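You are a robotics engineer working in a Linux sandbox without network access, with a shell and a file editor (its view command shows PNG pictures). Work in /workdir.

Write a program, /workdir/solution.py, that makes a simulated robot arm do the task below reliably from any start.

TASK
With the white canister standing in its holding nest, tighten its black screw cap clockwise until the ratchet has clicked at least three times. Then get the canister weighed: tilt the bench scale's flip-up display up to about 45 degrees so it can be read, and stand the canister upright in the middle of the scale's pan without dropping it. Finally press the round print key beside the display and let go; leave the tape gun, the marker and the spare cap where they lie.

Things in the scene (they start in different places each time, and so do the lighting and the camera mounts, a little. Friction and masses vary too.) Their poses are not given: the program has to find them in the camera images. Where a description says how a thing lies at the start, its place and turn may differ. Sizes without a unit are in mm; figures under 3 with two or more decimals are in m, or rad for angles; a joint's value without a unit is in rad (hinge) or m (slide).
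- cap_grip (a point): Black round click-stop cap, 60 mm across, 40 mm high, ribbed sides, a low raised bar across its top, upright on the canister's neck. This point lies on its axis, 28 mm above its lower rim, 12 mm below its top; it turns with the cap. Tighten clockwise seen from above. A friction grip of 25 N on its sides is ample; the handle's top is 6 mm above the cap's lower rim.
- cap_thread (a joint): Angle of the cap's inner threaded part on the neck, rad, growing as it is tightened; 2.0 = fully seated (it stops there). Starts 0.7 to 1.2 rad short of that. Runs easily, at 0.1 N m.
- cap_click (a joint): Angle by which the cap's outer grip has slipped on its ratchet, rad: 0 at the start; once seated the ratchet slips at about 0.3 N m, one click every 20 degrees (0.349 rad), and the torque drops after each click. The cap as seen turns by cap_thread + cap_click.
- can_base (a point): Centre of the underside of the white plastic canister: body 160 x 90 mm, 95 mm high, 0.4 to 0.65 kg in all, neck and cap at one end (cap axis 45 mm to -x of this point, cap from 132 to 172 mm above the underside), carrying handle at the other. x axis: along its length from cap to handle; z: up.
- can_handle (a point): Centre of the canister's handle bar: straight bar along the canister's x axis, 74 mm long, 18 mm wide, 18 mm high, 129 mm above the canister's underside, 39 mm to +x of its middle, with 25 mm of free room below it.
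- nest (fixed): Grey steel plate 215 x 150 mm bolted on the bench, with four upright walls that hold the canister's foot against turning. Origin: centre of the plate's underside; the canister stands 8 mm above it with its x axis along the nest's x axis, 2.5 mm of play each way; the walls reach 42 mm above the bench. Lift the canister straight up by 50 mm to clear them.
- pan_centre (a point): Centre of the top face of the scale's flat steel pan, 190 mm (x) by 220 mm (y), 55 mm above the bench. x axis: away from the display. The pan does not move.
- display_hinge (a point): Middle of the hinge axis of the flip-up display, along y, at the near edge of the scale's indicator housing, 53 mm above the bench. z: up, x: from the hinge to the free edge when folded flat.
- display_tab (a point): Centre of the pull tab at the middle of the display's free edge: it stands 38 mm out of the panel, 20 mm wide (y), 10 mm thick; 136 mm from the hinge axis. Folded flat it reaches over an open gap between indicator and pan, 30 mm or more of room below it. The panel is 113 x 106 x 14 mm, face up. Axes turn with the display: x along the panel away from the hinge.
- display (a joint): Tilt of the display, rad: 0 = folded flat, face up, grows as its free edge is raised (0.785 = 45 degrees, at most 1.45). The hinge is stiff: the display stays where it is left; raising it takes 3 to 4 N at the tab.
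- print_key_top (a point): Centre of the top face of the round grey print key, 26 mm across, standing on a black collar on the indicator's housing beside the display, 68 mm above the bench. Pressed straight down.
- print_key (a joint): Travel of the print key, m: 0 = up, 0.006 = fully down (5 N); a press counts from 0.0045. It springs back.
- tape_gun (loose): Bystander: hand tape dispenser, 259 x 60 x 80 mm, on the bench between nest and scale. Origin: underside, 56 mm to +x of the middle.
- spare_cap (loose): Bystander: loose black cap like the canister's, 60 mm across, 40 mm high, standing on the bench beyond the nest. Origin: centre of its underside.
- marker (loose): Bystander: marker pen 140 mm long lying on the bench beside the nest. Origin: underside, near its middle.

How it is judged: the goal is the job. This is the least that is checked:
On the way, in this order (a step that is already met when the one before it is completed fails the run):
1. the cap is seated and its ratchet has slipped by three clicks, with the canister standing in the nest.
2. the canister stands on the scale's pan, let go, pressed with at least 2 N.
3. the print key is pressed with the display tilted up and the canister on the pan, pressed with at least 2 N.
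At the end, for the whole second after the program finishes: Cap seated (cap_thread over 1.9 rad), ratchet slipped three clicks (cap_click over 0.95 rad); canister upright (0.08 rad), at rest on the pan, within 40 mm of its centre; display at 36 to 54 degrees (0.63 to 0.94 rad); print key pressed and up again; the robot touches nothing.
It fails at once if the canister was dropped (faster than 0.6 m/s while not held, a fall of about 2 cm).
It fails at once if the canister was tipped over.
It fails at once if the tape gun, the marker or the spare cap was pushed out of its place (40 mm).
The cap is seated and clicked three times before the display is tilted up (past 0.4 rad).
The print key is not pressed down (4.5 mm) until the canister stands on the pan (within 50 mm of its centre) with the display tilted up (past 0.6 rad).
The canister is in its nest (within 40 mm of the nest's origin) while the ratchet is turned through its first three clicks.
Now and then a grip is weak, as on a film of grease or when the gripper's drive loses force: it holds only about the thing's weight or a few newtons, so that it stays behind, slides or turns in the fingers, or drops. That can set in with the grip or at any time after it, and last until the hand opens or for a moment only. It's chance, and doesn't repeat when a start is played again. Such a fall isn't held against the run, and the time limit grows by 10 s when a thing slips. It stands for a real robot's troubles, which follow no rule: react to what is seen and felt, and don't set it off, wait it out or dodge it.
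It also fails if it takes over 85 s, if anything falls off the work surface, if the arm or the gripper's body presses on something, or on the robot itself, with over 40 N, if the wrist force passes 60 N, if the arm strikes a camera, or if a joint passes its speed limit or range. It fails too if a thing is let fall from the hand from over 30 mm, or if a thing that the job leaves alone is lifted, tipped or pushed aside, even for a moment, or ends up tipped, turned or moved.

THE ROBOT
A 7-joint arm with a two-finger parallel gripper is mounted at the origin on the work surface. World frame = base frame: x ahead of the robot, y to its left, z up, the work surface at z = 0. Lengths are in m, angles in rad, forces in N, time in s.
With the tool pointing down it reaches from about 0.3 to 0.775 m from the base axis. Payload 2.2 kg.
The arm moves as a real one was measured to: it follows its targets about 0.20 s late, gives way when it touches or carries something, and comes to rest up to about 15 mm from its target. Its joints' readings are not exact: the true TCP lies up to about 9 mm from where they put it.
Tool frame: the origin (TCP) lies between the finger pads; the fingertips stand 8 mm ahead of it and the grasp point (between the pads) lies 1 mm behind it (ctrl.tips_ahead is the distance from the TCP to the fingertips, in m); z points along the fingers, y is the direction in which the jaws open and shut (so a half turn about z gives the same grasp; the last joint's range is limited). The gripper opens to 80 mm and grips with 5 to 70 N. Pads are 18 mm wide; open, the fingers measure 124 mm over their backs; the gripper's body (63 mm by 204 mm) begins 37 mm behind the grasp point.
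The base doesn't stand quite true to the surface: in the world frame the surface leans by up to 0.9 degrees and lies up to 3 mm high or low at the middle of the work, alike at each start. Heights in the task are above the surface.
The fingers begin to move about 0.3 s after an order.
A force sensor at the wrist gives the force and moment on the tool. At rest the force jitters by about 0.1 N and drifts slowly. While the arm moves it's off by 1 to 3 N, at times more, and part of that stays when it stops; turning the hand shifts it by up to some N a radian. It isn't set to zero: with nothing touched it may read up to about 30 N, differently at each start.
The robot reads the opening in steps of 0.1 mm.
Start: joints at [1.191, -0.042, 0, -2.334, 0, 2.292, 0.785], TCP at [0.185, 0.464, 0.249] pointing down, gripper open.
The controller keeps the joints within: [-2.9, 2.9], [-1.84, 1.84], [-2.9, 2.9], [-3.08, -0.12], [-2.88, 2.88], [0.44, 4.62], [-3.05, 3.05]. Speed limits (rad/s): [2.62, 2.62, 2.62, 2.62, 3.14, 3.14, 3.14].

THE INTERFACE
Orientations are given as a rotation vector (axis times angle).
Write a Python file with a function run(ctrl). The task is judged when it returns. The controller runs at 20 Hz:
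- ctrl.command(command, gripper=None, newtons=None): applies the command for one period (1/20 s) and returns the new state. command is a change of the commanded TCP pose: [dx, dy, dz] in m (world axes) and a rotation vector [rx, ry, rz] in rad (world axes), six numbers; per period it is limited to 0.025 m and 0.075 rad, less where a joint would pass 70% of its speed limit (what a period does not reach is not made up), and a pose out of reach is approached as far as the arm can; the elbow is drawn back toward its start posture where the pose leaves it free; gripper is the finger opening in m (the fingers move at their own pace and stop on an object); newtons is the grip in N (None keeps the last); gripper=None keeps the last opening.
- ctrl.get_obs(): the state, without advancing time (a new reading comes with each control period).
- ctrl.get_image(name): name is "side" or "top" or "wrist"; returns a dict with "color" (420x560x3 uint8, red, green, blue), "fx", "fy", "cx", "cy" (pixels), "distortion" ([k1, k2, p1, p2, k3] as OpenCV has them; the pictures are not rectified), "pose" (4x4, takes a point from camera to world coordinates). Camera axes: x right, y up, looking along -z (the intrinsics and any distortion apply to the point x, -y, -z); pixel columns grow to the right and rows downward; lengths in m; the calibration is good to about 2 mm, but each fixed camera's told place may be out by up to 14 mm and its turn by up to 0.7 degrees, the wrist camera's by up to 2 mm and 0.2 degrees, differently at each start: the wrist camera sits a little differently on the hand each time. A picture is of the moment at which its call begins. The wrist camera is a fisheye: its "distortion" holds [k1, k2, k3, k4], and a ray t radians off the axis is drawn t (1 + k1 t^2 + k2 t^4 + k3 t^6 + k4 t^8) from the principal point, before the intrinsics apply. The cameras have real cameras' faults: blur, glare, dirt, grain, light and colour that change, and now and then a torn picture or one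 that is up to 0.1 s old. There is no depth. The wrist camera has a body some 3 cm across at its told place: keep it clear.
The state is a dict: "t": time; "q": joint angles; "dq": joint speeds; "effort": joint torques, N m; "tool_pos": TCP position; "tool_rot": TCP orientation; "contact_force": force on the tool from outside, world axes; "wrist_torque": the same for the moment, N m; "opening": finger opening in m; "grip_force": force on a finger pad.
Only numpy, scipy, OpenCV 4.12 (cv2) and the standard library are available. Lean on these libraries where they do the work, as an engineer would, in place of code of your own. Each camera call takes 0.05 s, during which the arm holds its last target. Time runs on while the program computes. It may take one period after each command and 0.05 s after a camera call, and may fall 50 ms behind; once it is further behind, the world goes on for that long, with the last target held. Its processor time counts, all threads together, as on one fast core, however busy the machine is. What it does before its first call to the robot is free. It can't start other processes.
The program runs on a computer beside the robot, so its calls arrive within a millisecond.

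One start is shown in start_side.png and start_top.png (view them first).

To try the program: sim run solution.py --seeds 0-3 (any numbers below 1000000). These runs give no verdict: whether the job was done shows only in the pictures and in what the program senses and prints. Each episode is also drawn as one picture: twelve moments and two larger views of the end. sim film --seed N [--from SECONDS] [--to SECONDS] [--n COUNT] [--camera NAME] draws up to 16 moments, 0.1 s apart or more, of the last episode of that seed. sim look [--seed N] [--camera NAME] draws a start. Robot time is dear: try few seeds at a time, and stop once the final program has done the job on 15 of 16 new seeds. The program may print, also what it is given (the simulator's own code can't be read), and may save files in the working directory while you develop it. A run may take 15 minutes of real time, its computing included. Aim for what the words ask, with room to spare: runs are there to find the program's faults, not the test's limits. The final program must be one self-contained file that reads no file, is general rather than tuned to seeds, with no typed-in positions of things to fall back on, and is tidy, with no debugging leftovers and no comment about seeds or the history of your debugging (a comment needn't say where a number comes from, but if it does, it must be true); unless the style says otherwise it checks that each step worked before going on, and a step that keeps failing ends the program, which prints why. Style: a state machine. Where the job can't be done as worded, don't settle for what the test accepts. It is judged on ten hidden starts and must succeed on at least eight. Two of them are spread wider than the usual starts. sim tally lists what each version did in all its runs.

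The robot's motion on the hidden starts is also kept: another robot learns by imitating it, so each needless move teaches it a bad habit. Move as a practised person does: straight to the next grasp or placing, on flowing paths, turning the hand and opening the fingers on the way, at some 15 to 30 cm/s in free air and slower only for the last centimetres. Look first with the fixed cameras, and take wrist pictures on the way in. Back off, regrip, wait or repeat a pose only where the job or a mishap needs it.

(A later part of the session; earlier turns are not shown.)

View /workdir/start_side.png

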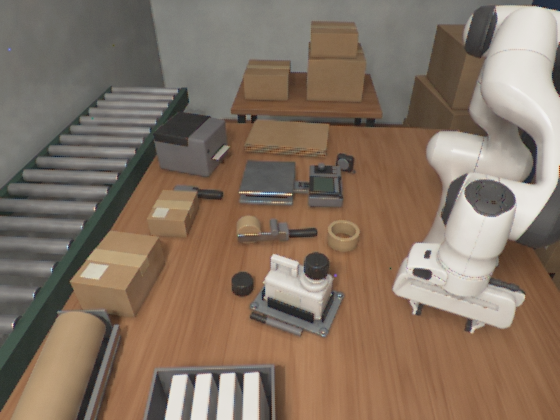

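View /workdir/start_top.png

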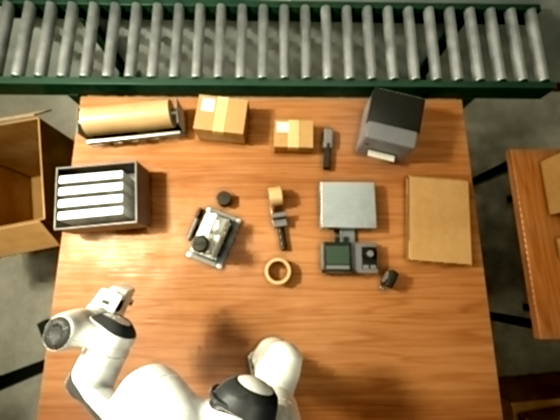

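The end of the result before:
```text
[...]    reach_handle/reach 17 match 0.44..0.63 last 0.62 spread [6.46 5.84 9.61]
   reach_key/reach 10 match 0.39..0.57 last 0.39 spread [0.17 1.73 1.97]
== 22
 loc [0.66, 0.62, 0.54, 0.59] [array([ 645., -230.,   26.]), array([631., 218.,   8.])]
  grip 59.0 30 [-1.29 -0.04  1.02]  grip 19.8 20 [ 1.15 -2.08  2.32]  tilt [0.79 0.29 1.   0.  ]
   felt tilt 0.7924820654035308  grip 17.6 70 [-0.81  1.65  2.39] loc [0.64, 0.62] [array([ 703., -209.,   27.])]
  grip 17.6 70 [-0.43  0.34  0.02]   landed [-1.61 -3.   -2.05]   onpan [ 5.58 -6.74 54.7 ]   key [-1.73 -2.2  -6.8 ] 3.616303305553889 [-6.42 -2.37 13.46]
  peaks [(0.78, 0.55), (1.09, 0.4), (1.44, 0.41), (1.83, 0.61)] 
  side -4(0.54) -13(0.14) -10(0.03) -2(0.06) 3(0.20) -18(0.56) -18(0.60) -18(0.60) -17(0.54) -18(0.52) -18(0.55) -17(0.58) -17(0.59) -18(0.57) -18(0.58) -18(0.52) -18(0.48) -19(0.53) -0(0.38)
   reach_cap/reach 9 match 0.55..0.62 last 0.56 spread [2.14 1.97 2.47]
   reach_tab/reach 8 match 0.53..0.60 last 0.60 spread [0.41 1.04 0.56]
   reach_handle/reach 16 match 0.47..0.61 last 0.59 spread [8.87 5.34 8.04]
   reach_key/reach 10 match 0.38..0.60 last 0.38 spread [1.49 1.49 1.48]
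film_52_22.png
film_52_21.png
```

View /workdir/pics/film_52_22.png

```bash
cd /workdir; : > fault.txt; cat src/motion.py src/job.py; awk 'length>120' solution.py
```

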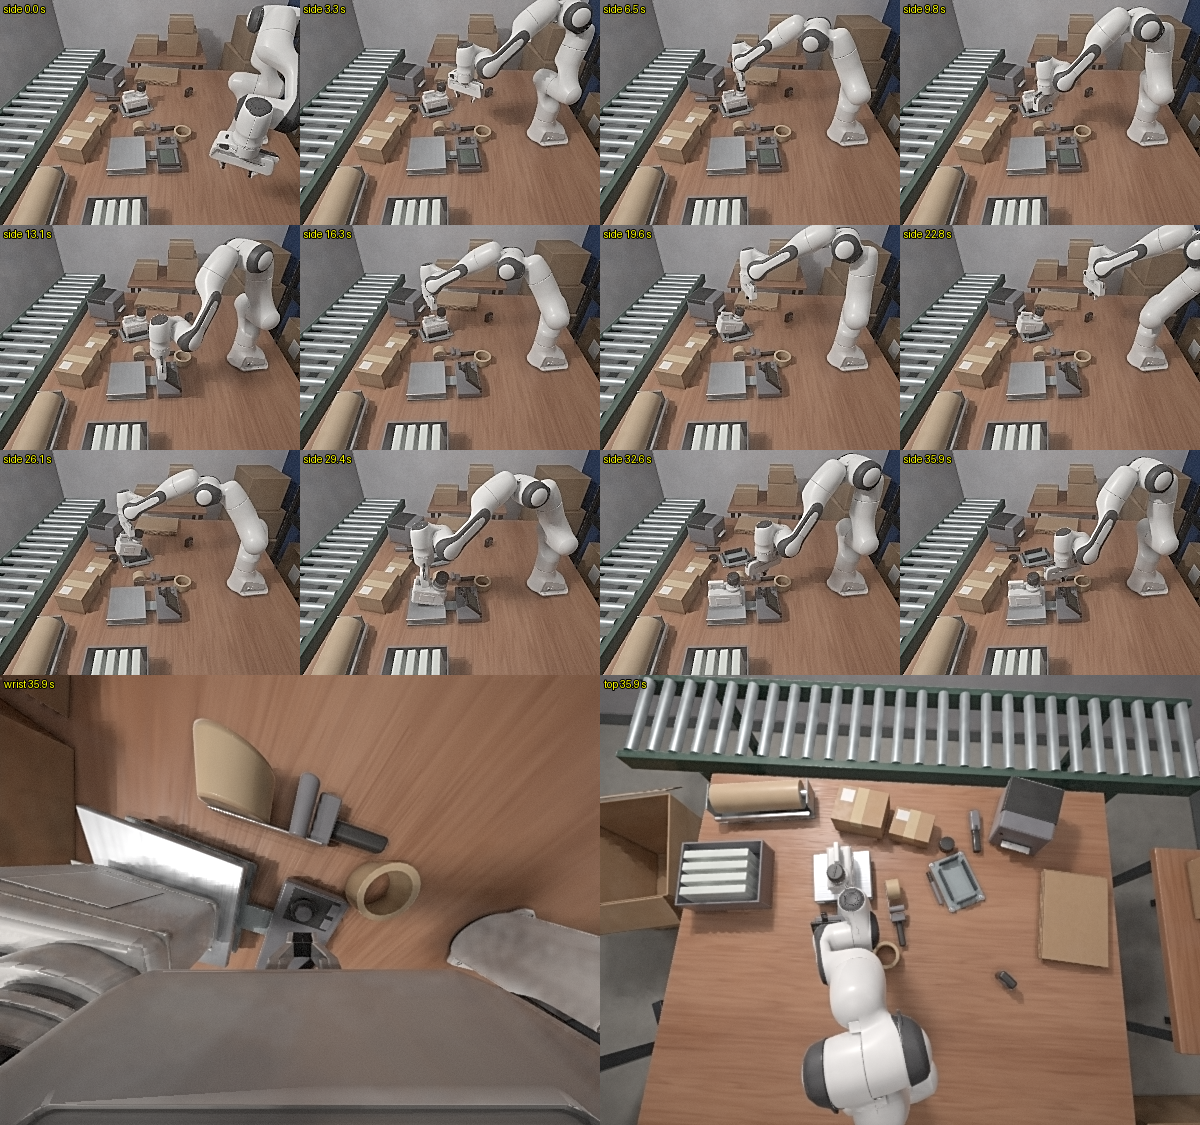

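```text
# ----------------------------------------------------------------------------------------------
# Moving the arm
# ----------------------------------------------------------------------------------------------

PERIOD = 0.05
UP = np.array([0, 0, 1.0])
ACCELERATION = 0.6
TURN_RATE = 1.1
LINKS = [frame((a, 0, 0), (twist * np.pi / 2, 0, 0)) @ frame((0, 0, d)) for a, d, twist in (
    (0, 0.333, 0), (0, 0, -1), (0, 0.316, 1), (0.0825, 0, 1), (-0.0825, 0.384, -1), (0, 0, 1), (0.088, 0, 1))]
TOOL_LENGTH = 0.21
# A model of how the arm follows its targets: springs at the joints and at the tool, drag and friction.
JOINT_STIFFNESS = np.diag([40.0, 30, 50, 25, 35, 25, 10])
TOOL_STIFFNESS = np.diag([400.0, 400, 400, 15, 15, 15])
JOINT_DRAG = np.array([1.5, 4.2, 0.3, 4.0, 2.4, 1.6, 0.5])
JOINT_FRICTION = np.array([0, 0.6, 0, 0.55, 0.85, 0.4, 0.3])


def wrap(angle):
    return (angle + np.pi) % (2 * np.pi) - np.pi


def limited(vector, size):
    return vector * min(1.0, size / (np.linalg.norm(vector) + 1e-12))


def beyond(vector, size):
    """The part of a vector that exceeds a dead band."""
    return vector - limited(vector, size)


def pointing_down(yaw):
    return Rotation.from_euler("xz", [np.pi, yaw])


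def neutral_yaw(position):
    """The hand's yaw, near enough, with the last joint in the middle of its range."""
    return np.arctan2(position[1], position[0]) + np.pi / 4


def within_wrist(yaw, position):
    """The nearest yaw to `yaw` that the last joint can hold with the hand at `position`."""
    return neutral_yaw(position) + np.clip(wrap(yaw - neutral_yaw(position)), -2.7, 2.7)


def jacobian(q):
    """Tool velocity and turn rate per unit of joint speed."""
    pose, axes, origins = np.eye(4), [], []
    for link, angle in zip(LINKS, q):
        c, s = np.cos(angle), np.sin(angle)
        pose = pose @ link @ np.array([[c, -s, 0, 0], [s, c, 0, 0], [0, 0, 1, 0], [0, 0, 0, 1]])
        axes.append(pose[:3, 2])
        origins.append(pose[:3, 3])
    return np.hstack([np.cross(axes, apply(pose, (0, 0, TOOL_LENGTH)) - origins), axes]).T


class Arm:
    """Holds the downward-pointing hand on a reference (x, y, z, yaw).

    The joints' drag and friction are fed forward; what remains is trimmed by feedback
    against `expected`, the reference as an evenly lagging arm would follow it.
    """

    def __init__(self, ctrl):
        self.ctrl = ctrl
        self.state = ctrl.get_obs()
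        self.sent_position, self.sent_rotation = self.position, Rotation.from_rotvec(self.state["tool_rot"])
        self.reference = np.r_[self.position, yaw_of(tool_pose(self.state))]
        self.previous = self.reference.copy()
        self.lagged = np.tile(self.reference, (4, 1))
        self.trim, self.error, self.direction = np.zeros(6), np.zeros(6), np.zeros(7)
        self.stepped_at = self.time
        self.opening, self.newtons = None, None
        self.wrenches = collections.deque(maxlen=6)
        self.step()

    @property
    def expected(self):
        return self.lagged[-1]

    @property
    def time(self):
        return self.state["t"]

    @property
    def position(self):
        return np.array(self.state["tool_pos"])

    @property
    def yaw(self):
        return self.reference[3] + wrap(yaw_of(tool_pose(self.state)) - self.reference[3])

    def velocity_at(self, point):
        """How fast the hand would carry a point along."""
        twist = jacobian(self.state["q"]) @ self.state["dq"]
        return twist[:3] + np.cross(twist[3:], point - self.position)

    def wrench(self, samples=1):
        """Force and moment on the tool, averaged over the last few readings."""
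        return np.mean(list(self.wrenches)[-samples:], 0)

    def fingers(self, opening, newtons=None):
        self.opening, self.newtons = opening, newtons

    def due(self):
        """Time that the next step has to cover: a picture takes a period of its own."""
        return np.clip(self.time - self.stepped_at, 0, PERIOD) + PERIOD

    def step(self, trim=True):
        """Run one control period. In contact `trim` is off, so the arm does not fight the thing."""
        dt, joints = self.due(), jacobian(self.state["q"])
        move = (self.reference - self.previous) / dt
        self.previous = self.reference.copy()
        elbow = np.array(self.state["dq"])
        rates = elbow + np.linalg.pinv(joints) @ (np.insert(move, 3, (0, 0)) - joints @ elbow)
        moving = rates - np.clip(rates, -0.005, 0.005)
        self.direction = np.clip(self.direction + moving * dt / 0.004, -1, 1)
        resistance = JOINT_DRAG * rates + JOINT_FRICTION * self.direction
        offset = joints @ np.linalg.solve(JOINT_STIFFNESS + joints.T @ TOOL_STIFFNESS @ joints, resistance)
        offset += self.trim + 0.5 * self.error

        shift = limited(self.reference[:3] + offset[:3] - self.sent_position, 0.0245)
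        rotation = Rotation.from_rotvec(offset[3:]) * pointing_down(self.reference[3])
        turn = limited((rotation * self.sent_rotation.inv()).as_rotvec(), 0.074)
        self.sent_position = self.sent_position + shift
        self.sent_rotation = Rotation.from_rotvec(turn) * self.sent_rotation
        self.state = self.ctrl.command(np.r_[shift, turn], gripper=self.opening, newtons=self.newtons)
        self.stepped_at = self.time
        self.wrenches.append(np.r_[self.state["contact_force"], self.state["wrist_torque"]])
        self._advance_lag()
        if trim:
            tilt = pointing_down(self.expected[3]) * Rotation.from_rotvec(self.state["tool_rot"]).inv()
            self.error = np.r_[self.expected[:3] - self.position, tilt.as_rotvec()]
            self.trim += 0.8 * dt * self.error
            self.trim = np.r_[limited(self.trim[:3], 0.025), limited(self.trim[3:], 0.06)]

    def _advance_lag(self):
        source = self.reference
        for stage in self.lagged:
            stage += 0.53 * (source - stage)
            source = stage

    def picture(self, camera):
        self.state = self.ctrl.get_obs()
        picture = Picture(self.ctrl.get_image(camera), self.state)
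        self.state = self.ctrl.get_obs()
        self._advance_lag()
        return picture

    def halt(self):
        """Stop where the hand is, not where it was headed."""
        self.reference = self.expected.copy()
        self.lagged[:] = self.previous = self.reference.copy()

    def yield_to(self, force, dead_band=2.0):
        """Shift the reference along a contact force, to relieve it."""
        self.reference[:3] += limited(0.002 * beyond(force, dead_band), 0.02) * PERIOD


class Path:
    """A rounded path from the arm's reference through some points, run one period at a time.

    The hand turns to `yaw` before the last `creep` metres, which it runs slowly. `shift` moves the
    path while it is being run, for an aim corrected by the camera.
    """

    def __init__(self, arm, points, yaw, speed=0.25, corner=0.05, creep=0.0, creep_speed=0.1, end_speed=0.02,
                 straight=0.0, straight_speed=0.25):
        self.arm = arm
        points = np.vstack([arm.reference[:3], *points])
        points = points[np.r_[True, np.linalg.norm(np.diff(points, axis=0), axis=1) > 1e-4]]
        curve, u = [points[:1]], np.linspace(0, 1, 20)[:, None]
        for k in range(1, len(points) - 1):
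            arms = [points[n] - points[k] for n in (k - 1, k + 1)]
            shares = (1.0 if k == 1 else 0.5, 1.0 if k == len(points) - 2 else 0.5)
            a, b = (limited(share * arm_, corner) for share, arm_ in zip(shares, arms))
            curve.append(points[k] + (1 - u) ** 2 * a + u ** 2 * b)
        curve = np.vstack(curve + [points[-1:]])
        length = np.r_[0, np.cumsum(np.linalg.norm(np.diff(curve, axis=0), axis=1) + 1e-9)]
        self.length = length[-1]
        self.s = np.linspace(0, self.length, max(int(self.length / 0.004), 4))
        xyz = np.column_stack([np.interp(self.s, length, c) for c in curve.T])
        share = np.clip((self.s - straight) / max(self.length - creep - straight, 0.2 * self.length), 0, 1)
        share = 0.5 * share + 0.5 * share ** 2 * (3 - 2 * share)
        self.poses = np.c_[xyz, arm.reference[3] + share * (yaw - arm.reference[3])]

        slope = np.gradient(self.poses, self.s, axis=0)
        bend = np.linalg.norm(np.gradient(slope[:, :3], self.s, axis=0), axis=1)
        limit = np.minimum.reduce([np.where(self.s > self.length - creep, creep_speed, speed),
                                   np.where(self.s < straight, straight_speed, speed),
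                                   np.sqrt(1.3 * ACCELERATION / (bend + 1e-6)),
                                   TURN_RATE / (np.abs(slope[:, 3]) + 1e-6)])
        limit[-1] = end_speed
        reach = limit ** 2 + 2 * ACCELERATION * self.s
        self.limit = np.sqrt(np.minimum.accumulate(reach[::-1])[::-1] - 2 * ACCELERATION * self.s)
        self.done, self.speed = 0.0, 0.0
        self.shift = np.zeros(4)

    @property
    def left(self):
        return self.length - self.done

    def advance(self, shift=np.zeros(4), stop_short=0.0, trim=True):
        """One period along the path, staying `stop_short` from its end."""
        dt = self.arm.due()
        room = max(self.left - stop_short, 0.0)
        self.speed = min(self.speed + ACCELERATION * dt, np.interp(self.done + 0.5 * self.speed * dt, self.s, self.limit),
                         np.sqrt(2 * ACCELERATION * room))
        self.done += min(self.speed * dt, room)
        self.shift += limited(shift - self.shift, 0.02) * min(5 * dt, 1.0)
        self.arm.reference = np.array([np.interp(self.done, self.s, c) for c in self.poses.T]) + self.shift
        self.arm.step(trim)

    def run(self, trim=True):
        while self.left > 1e-4:
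            self.advance(self.shift, trim=trim)

    def brake(self):
        """Come to a stop along the path."""
        stop_short = max(self.left - self.speed ** 2 / (2 * ACCELERATION), 0.0)
        while self.left - stop_short > 1e-4:
            self.advance(self.shift, stop_short)
# ----------------------------------------------------------------------------------------------
# The job
# ----------------------------------------------------------------------------------------------

GOOD_MATCH, CLEAR_MATCH = 0.27, 0.33
CLICK = np.radians(20)
READING_TILT = np.radians(45)
CAP_WIDTH, TAB_WIDTH, HANDLE_WIDTH = 0.06, 0.02, 0.018
CARRY_HEIGHT = 0.13     # of the canister's underside: clears the tape gun even if the canister sags
FULL_REACH = 0.75
MAY_TURN = (0.02, 0.02, 0.008, 0.02, 0.22, 0.04)    # search bounds for a canister that may have swung
TRIES = 4


class Stuck(Exception):
    """The job cannot go on."""


class Thing:
    """A model and where it is believed to be, kept up to date from wrist pictures.

    A `fallen` thing may have come to rest leaning on something.
    """

    def __init__(self, model, pose, fallen=False):
        self.model, self.pose, self.fallen = model, pose, fallen
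        self.fits = []

    def watch(self, picture, anchor, velocity):
        """Fit a picture, then take a weighted median of the fits so far.

        A picture may be stale, so it counts for little along the direction in which the hand moved.
        """
        level = frame(apply(self.pose, anchor), (0, 0, yaw_of(self.pose)))
        if self.fallen:
            start, spread = self.pose, (0.025, 0.025, 0.03, 0.12, 0.12, 0.1)
        else:
            sideways = 0.03 if len(self.fits) < 4 else 0.02
            start, spread = level @ frame(-anchor), (sideways, sideways, 0.014, 0.015, 0.015, 0.04)
        pose, match = fit(picture, self.model, start, spread, anchor)
        DBG('watch', len(self.model), picture.eye, apply(pose, anchor), pose, match)
        if match < GOOD_MATCH:
            return
        self.fits.append((pose, match ** 2 / (0.003 + 0.025 * np.r_[np.abs(velocity), 0, 0, 0]) ** 2))
        poses, weights = map(np.array, zip(*self.fits))
        turns = Rotation.from_matrix(poses[:, :3, :3] @ level[:3, :3].T).as_rotvec()
        weights *= 0.72 ** np.arange(len(poses))[::-1, None]
        values = np.c_[[apply(p, anchor) for p in poses], turns]
        middle = np.quantile(values, [0.35, 0.5, 0.65], axis=0, weights=weights, method="inverted_cdf").mean(0)
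        self.pose = frame(middle[:3], middle[3:]) @ frame(rotvec=(0, 0, yaw_of(level))) @ frame(-anchor)


def mean_pose(found):
    """The pose that the fixed cameras agree on, or None if neither shows the thing."""
    best, match = max(found, key=lambda item: item[1])
    if match < CLEAR_MATCH:
        return None
    good = np.array([pose for pose, m in found if m > 0.6 * match and np.linalg.norm((pose - best)[:3, 3]) < 0.06])
    return frame(good[:, :3, 3].mean(0), Rotation.from_matrix(good[:, :3, :3]).mean().as_rotvec())


def hang(pitch):
    """Where the hand is, from its upright place, when the canister rests on a bottom edge at this pitch."""
    lever = HANDLE_GRIP - (0.08 * np.sign(pitch), 0, 0)
    return Rotation.from_rotvec((0, pitch, 0)).apply(lever) - lever


class Job:
    """The state machine: each state is a method that returns the next state."""

    def __init__(self, ctrl):
        self.arm = Arm(ctrl)
        self.tips_ahead = ctrl.tips_ahead
        self.canister = self.scale = self.nest = None
        self.scale_from_side = None         # the scale as the side camera places it, with that camera's error
        self.wound_up = None                # the hand's yaw at the start of a turn of the cap
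        self.landed_level = self.on_pan = False
        self.borne = 0.0                    # the upward load which shows that the pan bears the canister
        self.unloaded = np.zeros(6)         # the force sensor's reading just before the last grip
        self.clicks, self.tilt, self.pitch = 0, 0.0, 0.0
        self.setbacks = collections.Counter()

    def retry(self, state, why):
        print(f"         {why}")
        self.setbacks[why] += 1
        if self.setbacks[why] >= TRIES:
            raise Stuck(f"{why}, {TRIES} times")
        return state

    # ---- skills ----

    def reach(self, thing, anchor, yaw, opening, rise, hover, gate, check=None, end_speed=0.02):
        """Rise, cross over and come down on a point of a thing, steered by wrist pictures on the way in.

        The last `gate` metres are run only once the hand is lined up. `check` tests the step before,
        once the hand is out of the way. Returns None, or what went wrong.
        """
        arm = self.arm
        goal, heading = apply(thing.pose, anchor), yaw_of(thing.pose)
        if np.linalg.norm((goal - arm.position)[:2]) < 0.03:
            points = [goal + (gate + 0.03) * UP, goal]
        else:
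            points = [arm.reference[:3] + rise * UP, goal + hover * UP, goal]
        path = Path(arm, points, within_wrist(yaw, goal), corner=0.07, creep=gate, end_speed=end_speed,
                    straight=0.4 * rise)
        thing.fits, rest, lined_up, waited = [], arm.wrench(), False, 0
        for tick in itertools.count():
< truncated lines 330-429 >
...pose, (0.03, 0.02, 0.002, 0.01, 0.04, 0.08))
        if pose is None:
            self.on_pan = self.landed_level
        else:
            DBG('onpan', (np.linalg.inv(self.scale.pose) @ pose)[:3, 3] * 1e3)
            self.on_pan = np.linalg.norm((pose[:3, 3] - apply(self.scale.pose, PAN_CENTRE))[:2]) < 0.03
        return self.on_pan

    def place_on_pan(self):
        """The canister's pose on the pan: square to the scale, unless the hand could not reach that far."""
        centre, now = apply(self.scale.pose, PAN_CENTRE), yaw_of(self.canister.pose)
        square = now + wrap(2 * (yaw_of(self.scale.pose) - now)) / 2
        centre[:2] = centre[:2] - limited(beyond(centre[:2], FULL_REACH - 0.02), 0.015)
        places = [frame(centre, (0, 0, square + turn)) for turn in sorted(np.linspace(-1.5, 1.5, 13), key=abs)]
        return min(places, key=lambda place: max(np.hypot(*apply(place, HANDLE_GRIP)[:2]), FULL_REACH))

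    def plan_carry(self, place):
        """Straight up out of the nest, across (higher if that leads over the display) and down."""
        arm = self.arm
        start, goal = arm.reference[:3], apply(place, HANDLE_GRIP)
        height = max(start[2], goal[2]) + 0.025
        if np.linalg.norm((goal - start)[:2]) > 0.1:
            track = np.linspace(self.canister.pose[:3, 3], place[:3, 3], 20) - apply(self.scale.pose, tab_point(self.tilt))
            over_display = np.linalg.norm(track[:, :2], axis=1).min() < 0.125
            height = goal[2] - PAN_CENTRE[2] + CARRY_HEIGHT + 0.06 * over_display
        yaw = within_wrist(arm.reference[3] + yaw_of(place) - yaw_of(self.canister.pose), goal)
        return Path(arm, [np.r_[start[:2], height], np.r_[goal[:2], height], goal], yaw, speed=0.22, corner=0.055,
                    straight=min(0.05, height - start[2]), straight_speed=0.12,
                    creep=0.026, creep_speed=0.065, end_speed=0.05)

    # ---- states ----

    def look(self):
        pictures = [self.arm.picture("top"), self.arm.picture("side")]
        canisters = locate(pictures, CANISTER + NEST, standing(NEST_FLOOR, np.radians(np.arange(-180, 180, 12))))
        scales = locate(pictures, SCALE + FLAT_DISPLAY, standing(0.0, np.radians(np.arange(-40, 41, 5))))
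        DBG('locate', canisters + scales)
        canister, scale = mean_pose(canisters), mean_pose(scales)
        self.arm.step()
        if canister is None or scale is None:
            return self.retry(self.look, "the fixed cameras do not show both canister and scale")
        self.canister, self.scale = Thing(CANISTER + NEST, canister), Thing(SCALE + FLAT_DISPLAY, scale)
        self.nest = canister[:3, 3].copy()
        self.scale_from_side = scales[1][0] if scales[1][1] > CLEAR_MATCH else scale
        return self.reach_cap

    def reach_cap(self):
        self.wound_up = neutral_yaw(apply(self.canister.pose, CAP_GRIP)) + 0.5
        trouble = self.reach(self.canister, CAP_GRIP, self.wound_up, 0.08, rise=0.0, hover=0.088, gate=0.032)
        if trouble:
            return self.retry(self.reach_cap, f"cap {trouble}")
        return self.grip_cap

    def grip_cap(self):
        if self.grip(CAP_WIDTH, 30):
            return self.turn_cap
        self.release(0.08)
        return self.retry(self.reach_cap, "the fingers missed the cap")

    def turn_cap(self):
        """Turn until three clicks are felt: a click is a torque peak one ratchet pitch after the last."""
        arm = self.arm
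        start, last_peak, rate = arm.yaw, None, 0.0
        torques = collections.deque([self.load()[5]], maxlen=4)
        while self.clicks < 3:
            rate = min(rate + 0.25, 1.0)
            self.turn_hand(rate)
            turned, torque = start - arm.yaw, self.load()[5]
            if torque > min(torques) + 0.27 and (last_peak is None or turned > last_peak + 0.6 * CLICK):
                self.clicks += last_peak is not None and turned < last_peak + 1.45 * CLICK
                last_peak = turned
                DBG('peak', round(turned, 2), round(torque - min(torques), 2), self.clicks)
            torques.append(torque)
            overdue = 1.3 + 1.3 * CLICK if last_peak is None else last_peak + 2.3 * CLICK
            if self.clicks < 3 and (turned > overdue or arm.state["q"][6] > 2.6):
                return self.retry(self.regrip_cap, "the ratchet's clicks were not felt")
        arm.fingers(0.08)
        for rate in (0.6, 0.3):
            self.turn_hand(rate)
        self.release(0.08)
        return self.reach_tab

    def turn_hand(self, rate):
        self.arm.reference[3] -= rate * PERIOD
        self.arm.yield_to(self.load(2)[:3], 3.0)
        self.arm.step(trim=False)

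    def regrip_cap(self):
        arm = self.arm
        self.release(0.08)
        while arm.reference[3] < self.wound_up:
            arm.reference[3] += 1.3 * PERIOD
            arm.step()
        return self.grip_cap

    def reach_tab(self):
        trouble = self.reach(self.scale, tab_point(self.tilt) - MM * UP, yaw_of(self.scale.pose), 0.045,
                             rise=0.065, hover=0.1, gate=0.025)
        if trouble:
            return self.retry(self.reach_tab, f"display tab {trouble}")
        if self.grip(TAB_WIDTH, 20):
            return self.raise_display
        return self.retry(self.find_tab, "the fingers missed the display's tab")

    def raise_display(self):
        """Draw the tab along its arc, letting it pivot between the pads."""
        arm = self.arm
        end = READING_TILT + 0.03 * np.sign(READING_TILT - self.tilt)
        arc = apply(self.scale.pose, [tab_point(tilt) for tilt in np.linspace(self.tilt, end, 9)])
        hinge = arm.position + apply(self.scale.pose, HINGE) - arc[0]
        path = Path(arm, arc[1:] - arc[0] + arm.reference[:3], arm.reference[3], speed=0.11)
        held = True
        while held and path.left > 1e-4:
            path.advance()
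            held = self.holds(TAB_WIDTH) and np.linalg.norm(self.load(2)[:3]) < 25
        if not held:
            arm.halt()
        self.release(0.045)
        seen = self.see_tilt() if held else None
        x, _, z = (arm.position - hinge) @ self.scale.pose[:3, :3]
        felt = np.arctan2(z, x)
        DBG('felt tilt', felt)
        self.set_tilt(felt)
        if held and abs(felt - READING_TILT) < 0.1 and (seen is None or abs(seen - READING_TILT) < 0.16):
            return self.reach_handle
        return self.retry(self.find_tab, "the display's tab slipped")

    def find_tab(self):
        self.release(0.045)
        self.rise(0.04)
        tilt = self.see_tilt()
        if tilt is None:
            self.set_tilt(max(self.tilt - 0.12, 0.0))
            return self.reach_tab
        self.set_tilt(tilt)
        return self.reach_handle if abs(tilt - READING_TILT) < 0.08 else self.reach_tab

    def reach_handle(self):
        handle = apply(self.canister.pose, HANDLE_GRIP)
        outward = neutral_yaw(handle) - 0.4
        yaw = yaw_of(self.canister.pose)
        yaw += np.pi * (abs(wrap(yaw - outward)) > 2.1)
        rise = max(handle[2] + 0.085 - self.arm.position[2], 0.0)
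        trouble = self.reach(self.canister, HANDLE_GRIP, yaw, 0.045, rise=rise, hover=0.1, gate=0.025)
        if trouble:
            return self.retry(self.find_canister, f"handle {trouble}")
        if self.grip(HANDLE_WIDTH, 70):
            return self.carry
        self.release(0.045)
        return self.retry(self.find_canister, "the fingers missed the handle")

    def carry(self):
        """Lift the canister and bring it down to the pan, watching from the side whether it turns in the grip."""
        arm, place = self.arm, self.place_on_pan()
        path, start = self.plan_carry(place), arm.position
        to_canister = yaw_of(self.canister.pose) - arm.yaw
        pitches = collections.deque([pitch_of(self.canister.pose)] * 3, maxlen=3)
        pulls, self.pitch = collections.deque(maxlen=20), 0.0
        for tick in itertools.count():
            level = frame(arm.position, (0, 0, arm.yaw + to_canister))
            if tick % 3 == 2 and path.done > 0.07 and path.left > 0.01:
                seen = self.see_from_side(level @ frame(rotvec=(0, pitches[-1], 0)) @ frame(-HANDLE_GRIP), MAY_TURN)
                if seen is not None:
                    pitches.append(pitch_of(seen))
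                if self.pitch or abs(np.median(pitches)) > 0.14:
                    self.pitch = np.median(pitches)
            path.advance(np.r_[level[:3, :3] @ hang(self.pitch), 0])
            pulls.append(self.load()[2])
            self.borne = max(1.5, np.median(pulls) + 5.5)
            if not self.holds(HANDLE_WIDTH):
                arm.halt()
                arm.fingers(0.045)
                arm.step()
                if np.linalg.norm(arm.position - start) < 0.07:
                    return self.retry(self.check_nest, "the canister stayed behind")
                self.canister.pose = level @ frame(-HANDLE_GRIP)
                return self.retry(self.find_canister, "the canister fell")
            if np.linalg.norm(self.load(2)[:3]) > 25:
                arm.halt()
                raise Stuck("the canister is caught on something")
            if path.left < 1e-4 or path.left < 0.03 and self.load(2)[2] > self.borne:
                break
        self.canister = Thing(CANISTER, frame(place[:3, 3], (0, 0, arm.reference[3] + to_canister)))
        return self.roll_upright if abs(self.pitch) > 0.06 else self.set_down

    def check_nest(self):
        seen = self.see_from_side(self.canister.pose, MAY_TURN)
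        undisturbed = seen is None or abs(pitch_of(seen) - pitch_of(self.canister.pose)) < 0.12
        return self.reach_handle if undisturbed else self.find_canister

    def roll_upright(self):
        """The canister hangs askew: rest its low edge on the pan and let it pivot down in a loose grip."""
        arm = self.arm
        print(f"         the canister turned {np.degrees(self.pitch):.0f} degrees in the grip")
        self.lower(self.borne - 3, 0.012)
        arm.fingers(0.0, 8)
        arc = [self.canister.pose[:3, :3] @ (hang(p) - hang(self.pitch)) for p in np.linspace(self.pitch, 0, 6)]
        Path(arm, arm.reference[:3] + arc[1:], arm.reference[3], speed=0.06).run(trim=False)
        return self.set_down

    def set_down(self):
        arm = self.arm
        if not self.lower(self.borne, 0.045) and self.holds(HANDLE_WIDTH):
            raise Stuck("the pan was not felt under the canister")
        level = apply(self.canister.pose, HANDLE_GRIP)
        DBG('landed', (arm.position - level) * 1e3)
        if self.holds(HANDLE_WIDTH) and arm.position[2] > level[2] + 0.01:
            arm.fingers(0.0, 8)     # it slid or turned a little: let it settle flat before letting go
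            self.lower(self.borne + 3.5, arm.position[2] - level[2] + 0.01, speed=0.03)
        self.landed_level = self.holds(HANDLE_WIDTH) and np.linalg.norm(arm.position - level) < 0.015
        self.canister.pose[:2, 3] += (arm.position - level)[:2]
        self.release(0.04)
        return self.reach_key

    def find_canister(self):
        """Draw back for the fixed cameras and look for it, level or leaning, around where it last was."""
        arm, last = self.arm, self.canister.pose
        here = arm.reference[:3]
        bearing = max(np.arctan2(last[1, 3], last[0, 3]) - 0.45, -0.9)
        back = np.array([0.34 * np.cos(bearing), 0.34 * np.sin(bearing), 0.3])
        Path(arm, [np.r_[here[:2], max(here[2], 0.29)], back], arm.reference[3]).run()
        pictures = [arm.picture("top"), arm.picture("side")]
        yaws = yaw_of(last) + np.linspace(-0.9, 0.9, 9)
        found = max((locate(pictures, CANISTER, standing(floor + 0.08 * abs(pitch), yaws, pitch),
                            (0.025, 0.025, 0.012, 0.08, 0.14, 0.15), near=last[:2, 3])
                     for floor in (NEST_FLOOR / 2, PAN_CENTRE[2]) for pitch in (-0.4, -0.2, 0.0, 0.2)),
                    key=lambda fits: fits[0][1] + fits[1][1])
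        DBG('locate', found)
        arm.step()
        if found[0][1] + found[1][1] < 0.7:
            raise Stuck("the canister is not seen standing anywhere; it may have fallen over")
        pose = mean_pose(found)
        level = abs(pitch_of(pose)) < 0.1
        if level and np.linalg.norm((pose[:3, 3] - self.nest)[:2]) < 0.03:
            self.canister = Thing(CANISTER + NEST, frame(self.nest, (0, 0, yaw_of(pose))))
        else:
            self.canister = Thing(CANISTER, pose, fallen=True)
        self.landed_level = False
        near_middle = np.linalg.norm(pose[:3, 3] - apply(self.scale.pose, PAN_CENTRE)) < 0.04
        return self.reach_key if level and near_middle and self.canister_is_on_pan() else self.reach_handle

    def reach_key(self):
        """Come to the key with the hand's body turned clear of both the display and the canister."""
        rise = max(apply(self.canister.pose, HANDLE_GRIP)[2] + 0.098 - self.arm.position[2], 0.0)
        trouble = self.reach(self.scale, KEY_TOP + (self.tips_ahead + 0.007) * UP, yaw_of(self.scale.pose) - 1.2, 0.0,
                             rise=rise, hover=0.18, gate=0.02, end_speed=0.03,
                             check=None if self.on_pan else self.canister_is_on_pan)
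        if trouble == "undone":
            return self.retry(self.find_canister, "the canister does not stand in the middle of the pan")
        if trouble:
            return self.retry(self.reach_key, f"print key {trouble}")
        return self.press_key

    def press_key(self):
        """Press until the key bottoms out: a soft travel of some millimetres, then a hard stop."""
        arm = self.arm
        self.unloaded = arm.wrench(4)
        touched = self.lower(2.0, 0.035, speed=0.03, halt=False)
        top = arm.position[2]
        bottomed = touched and self.lower(8.5, 0.04, speed=0.03)
        travel = top - arm.position[2]
        tips = arm.position - self.tips_ahead * UP - apply(self.scale.pose, KEY_TOP)
        DBG('key', tips * 1e3, travel * 1e3, self.load()[:3])
        self.rise(0.06)
        if bottomed and np.linalg.norm(tips[:2]) < 0.01 and (travel > 0.002 or -0.011 < tips[2] < -0.004):
            return self.finish
        return self.retry(self.reach_key, "the print key did not go down")

    def finish(self):
        print("Done: cap clicked tight, display up, canister on the pan, print key pressed.")


def run(ctrl):
    job = Job(ctrl)
    state = job.look
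    try:
        while state:
            print(f"{job.arm.time:5.1f} s  {state.__name__}")
            state = state()
    except Stuck as reason:
        print(f"Stopped: {reason}.")
        self.reach = reach = reach + int(min(1.2 * np.percentile(np.linalg.norm(self.jacobian * spread, axis=1), 80), 60))
        self.speed = min(self.speed + ACCELERATION * dt, np.interp(self.done + 0.5 * self.speed * dt, self.s, self.limit),
            track = np.linspace(self.canister.pose[:3, 3], place[:3, 3], 20) - apply(self.scale.pose, tab_point(self.tilt))
```

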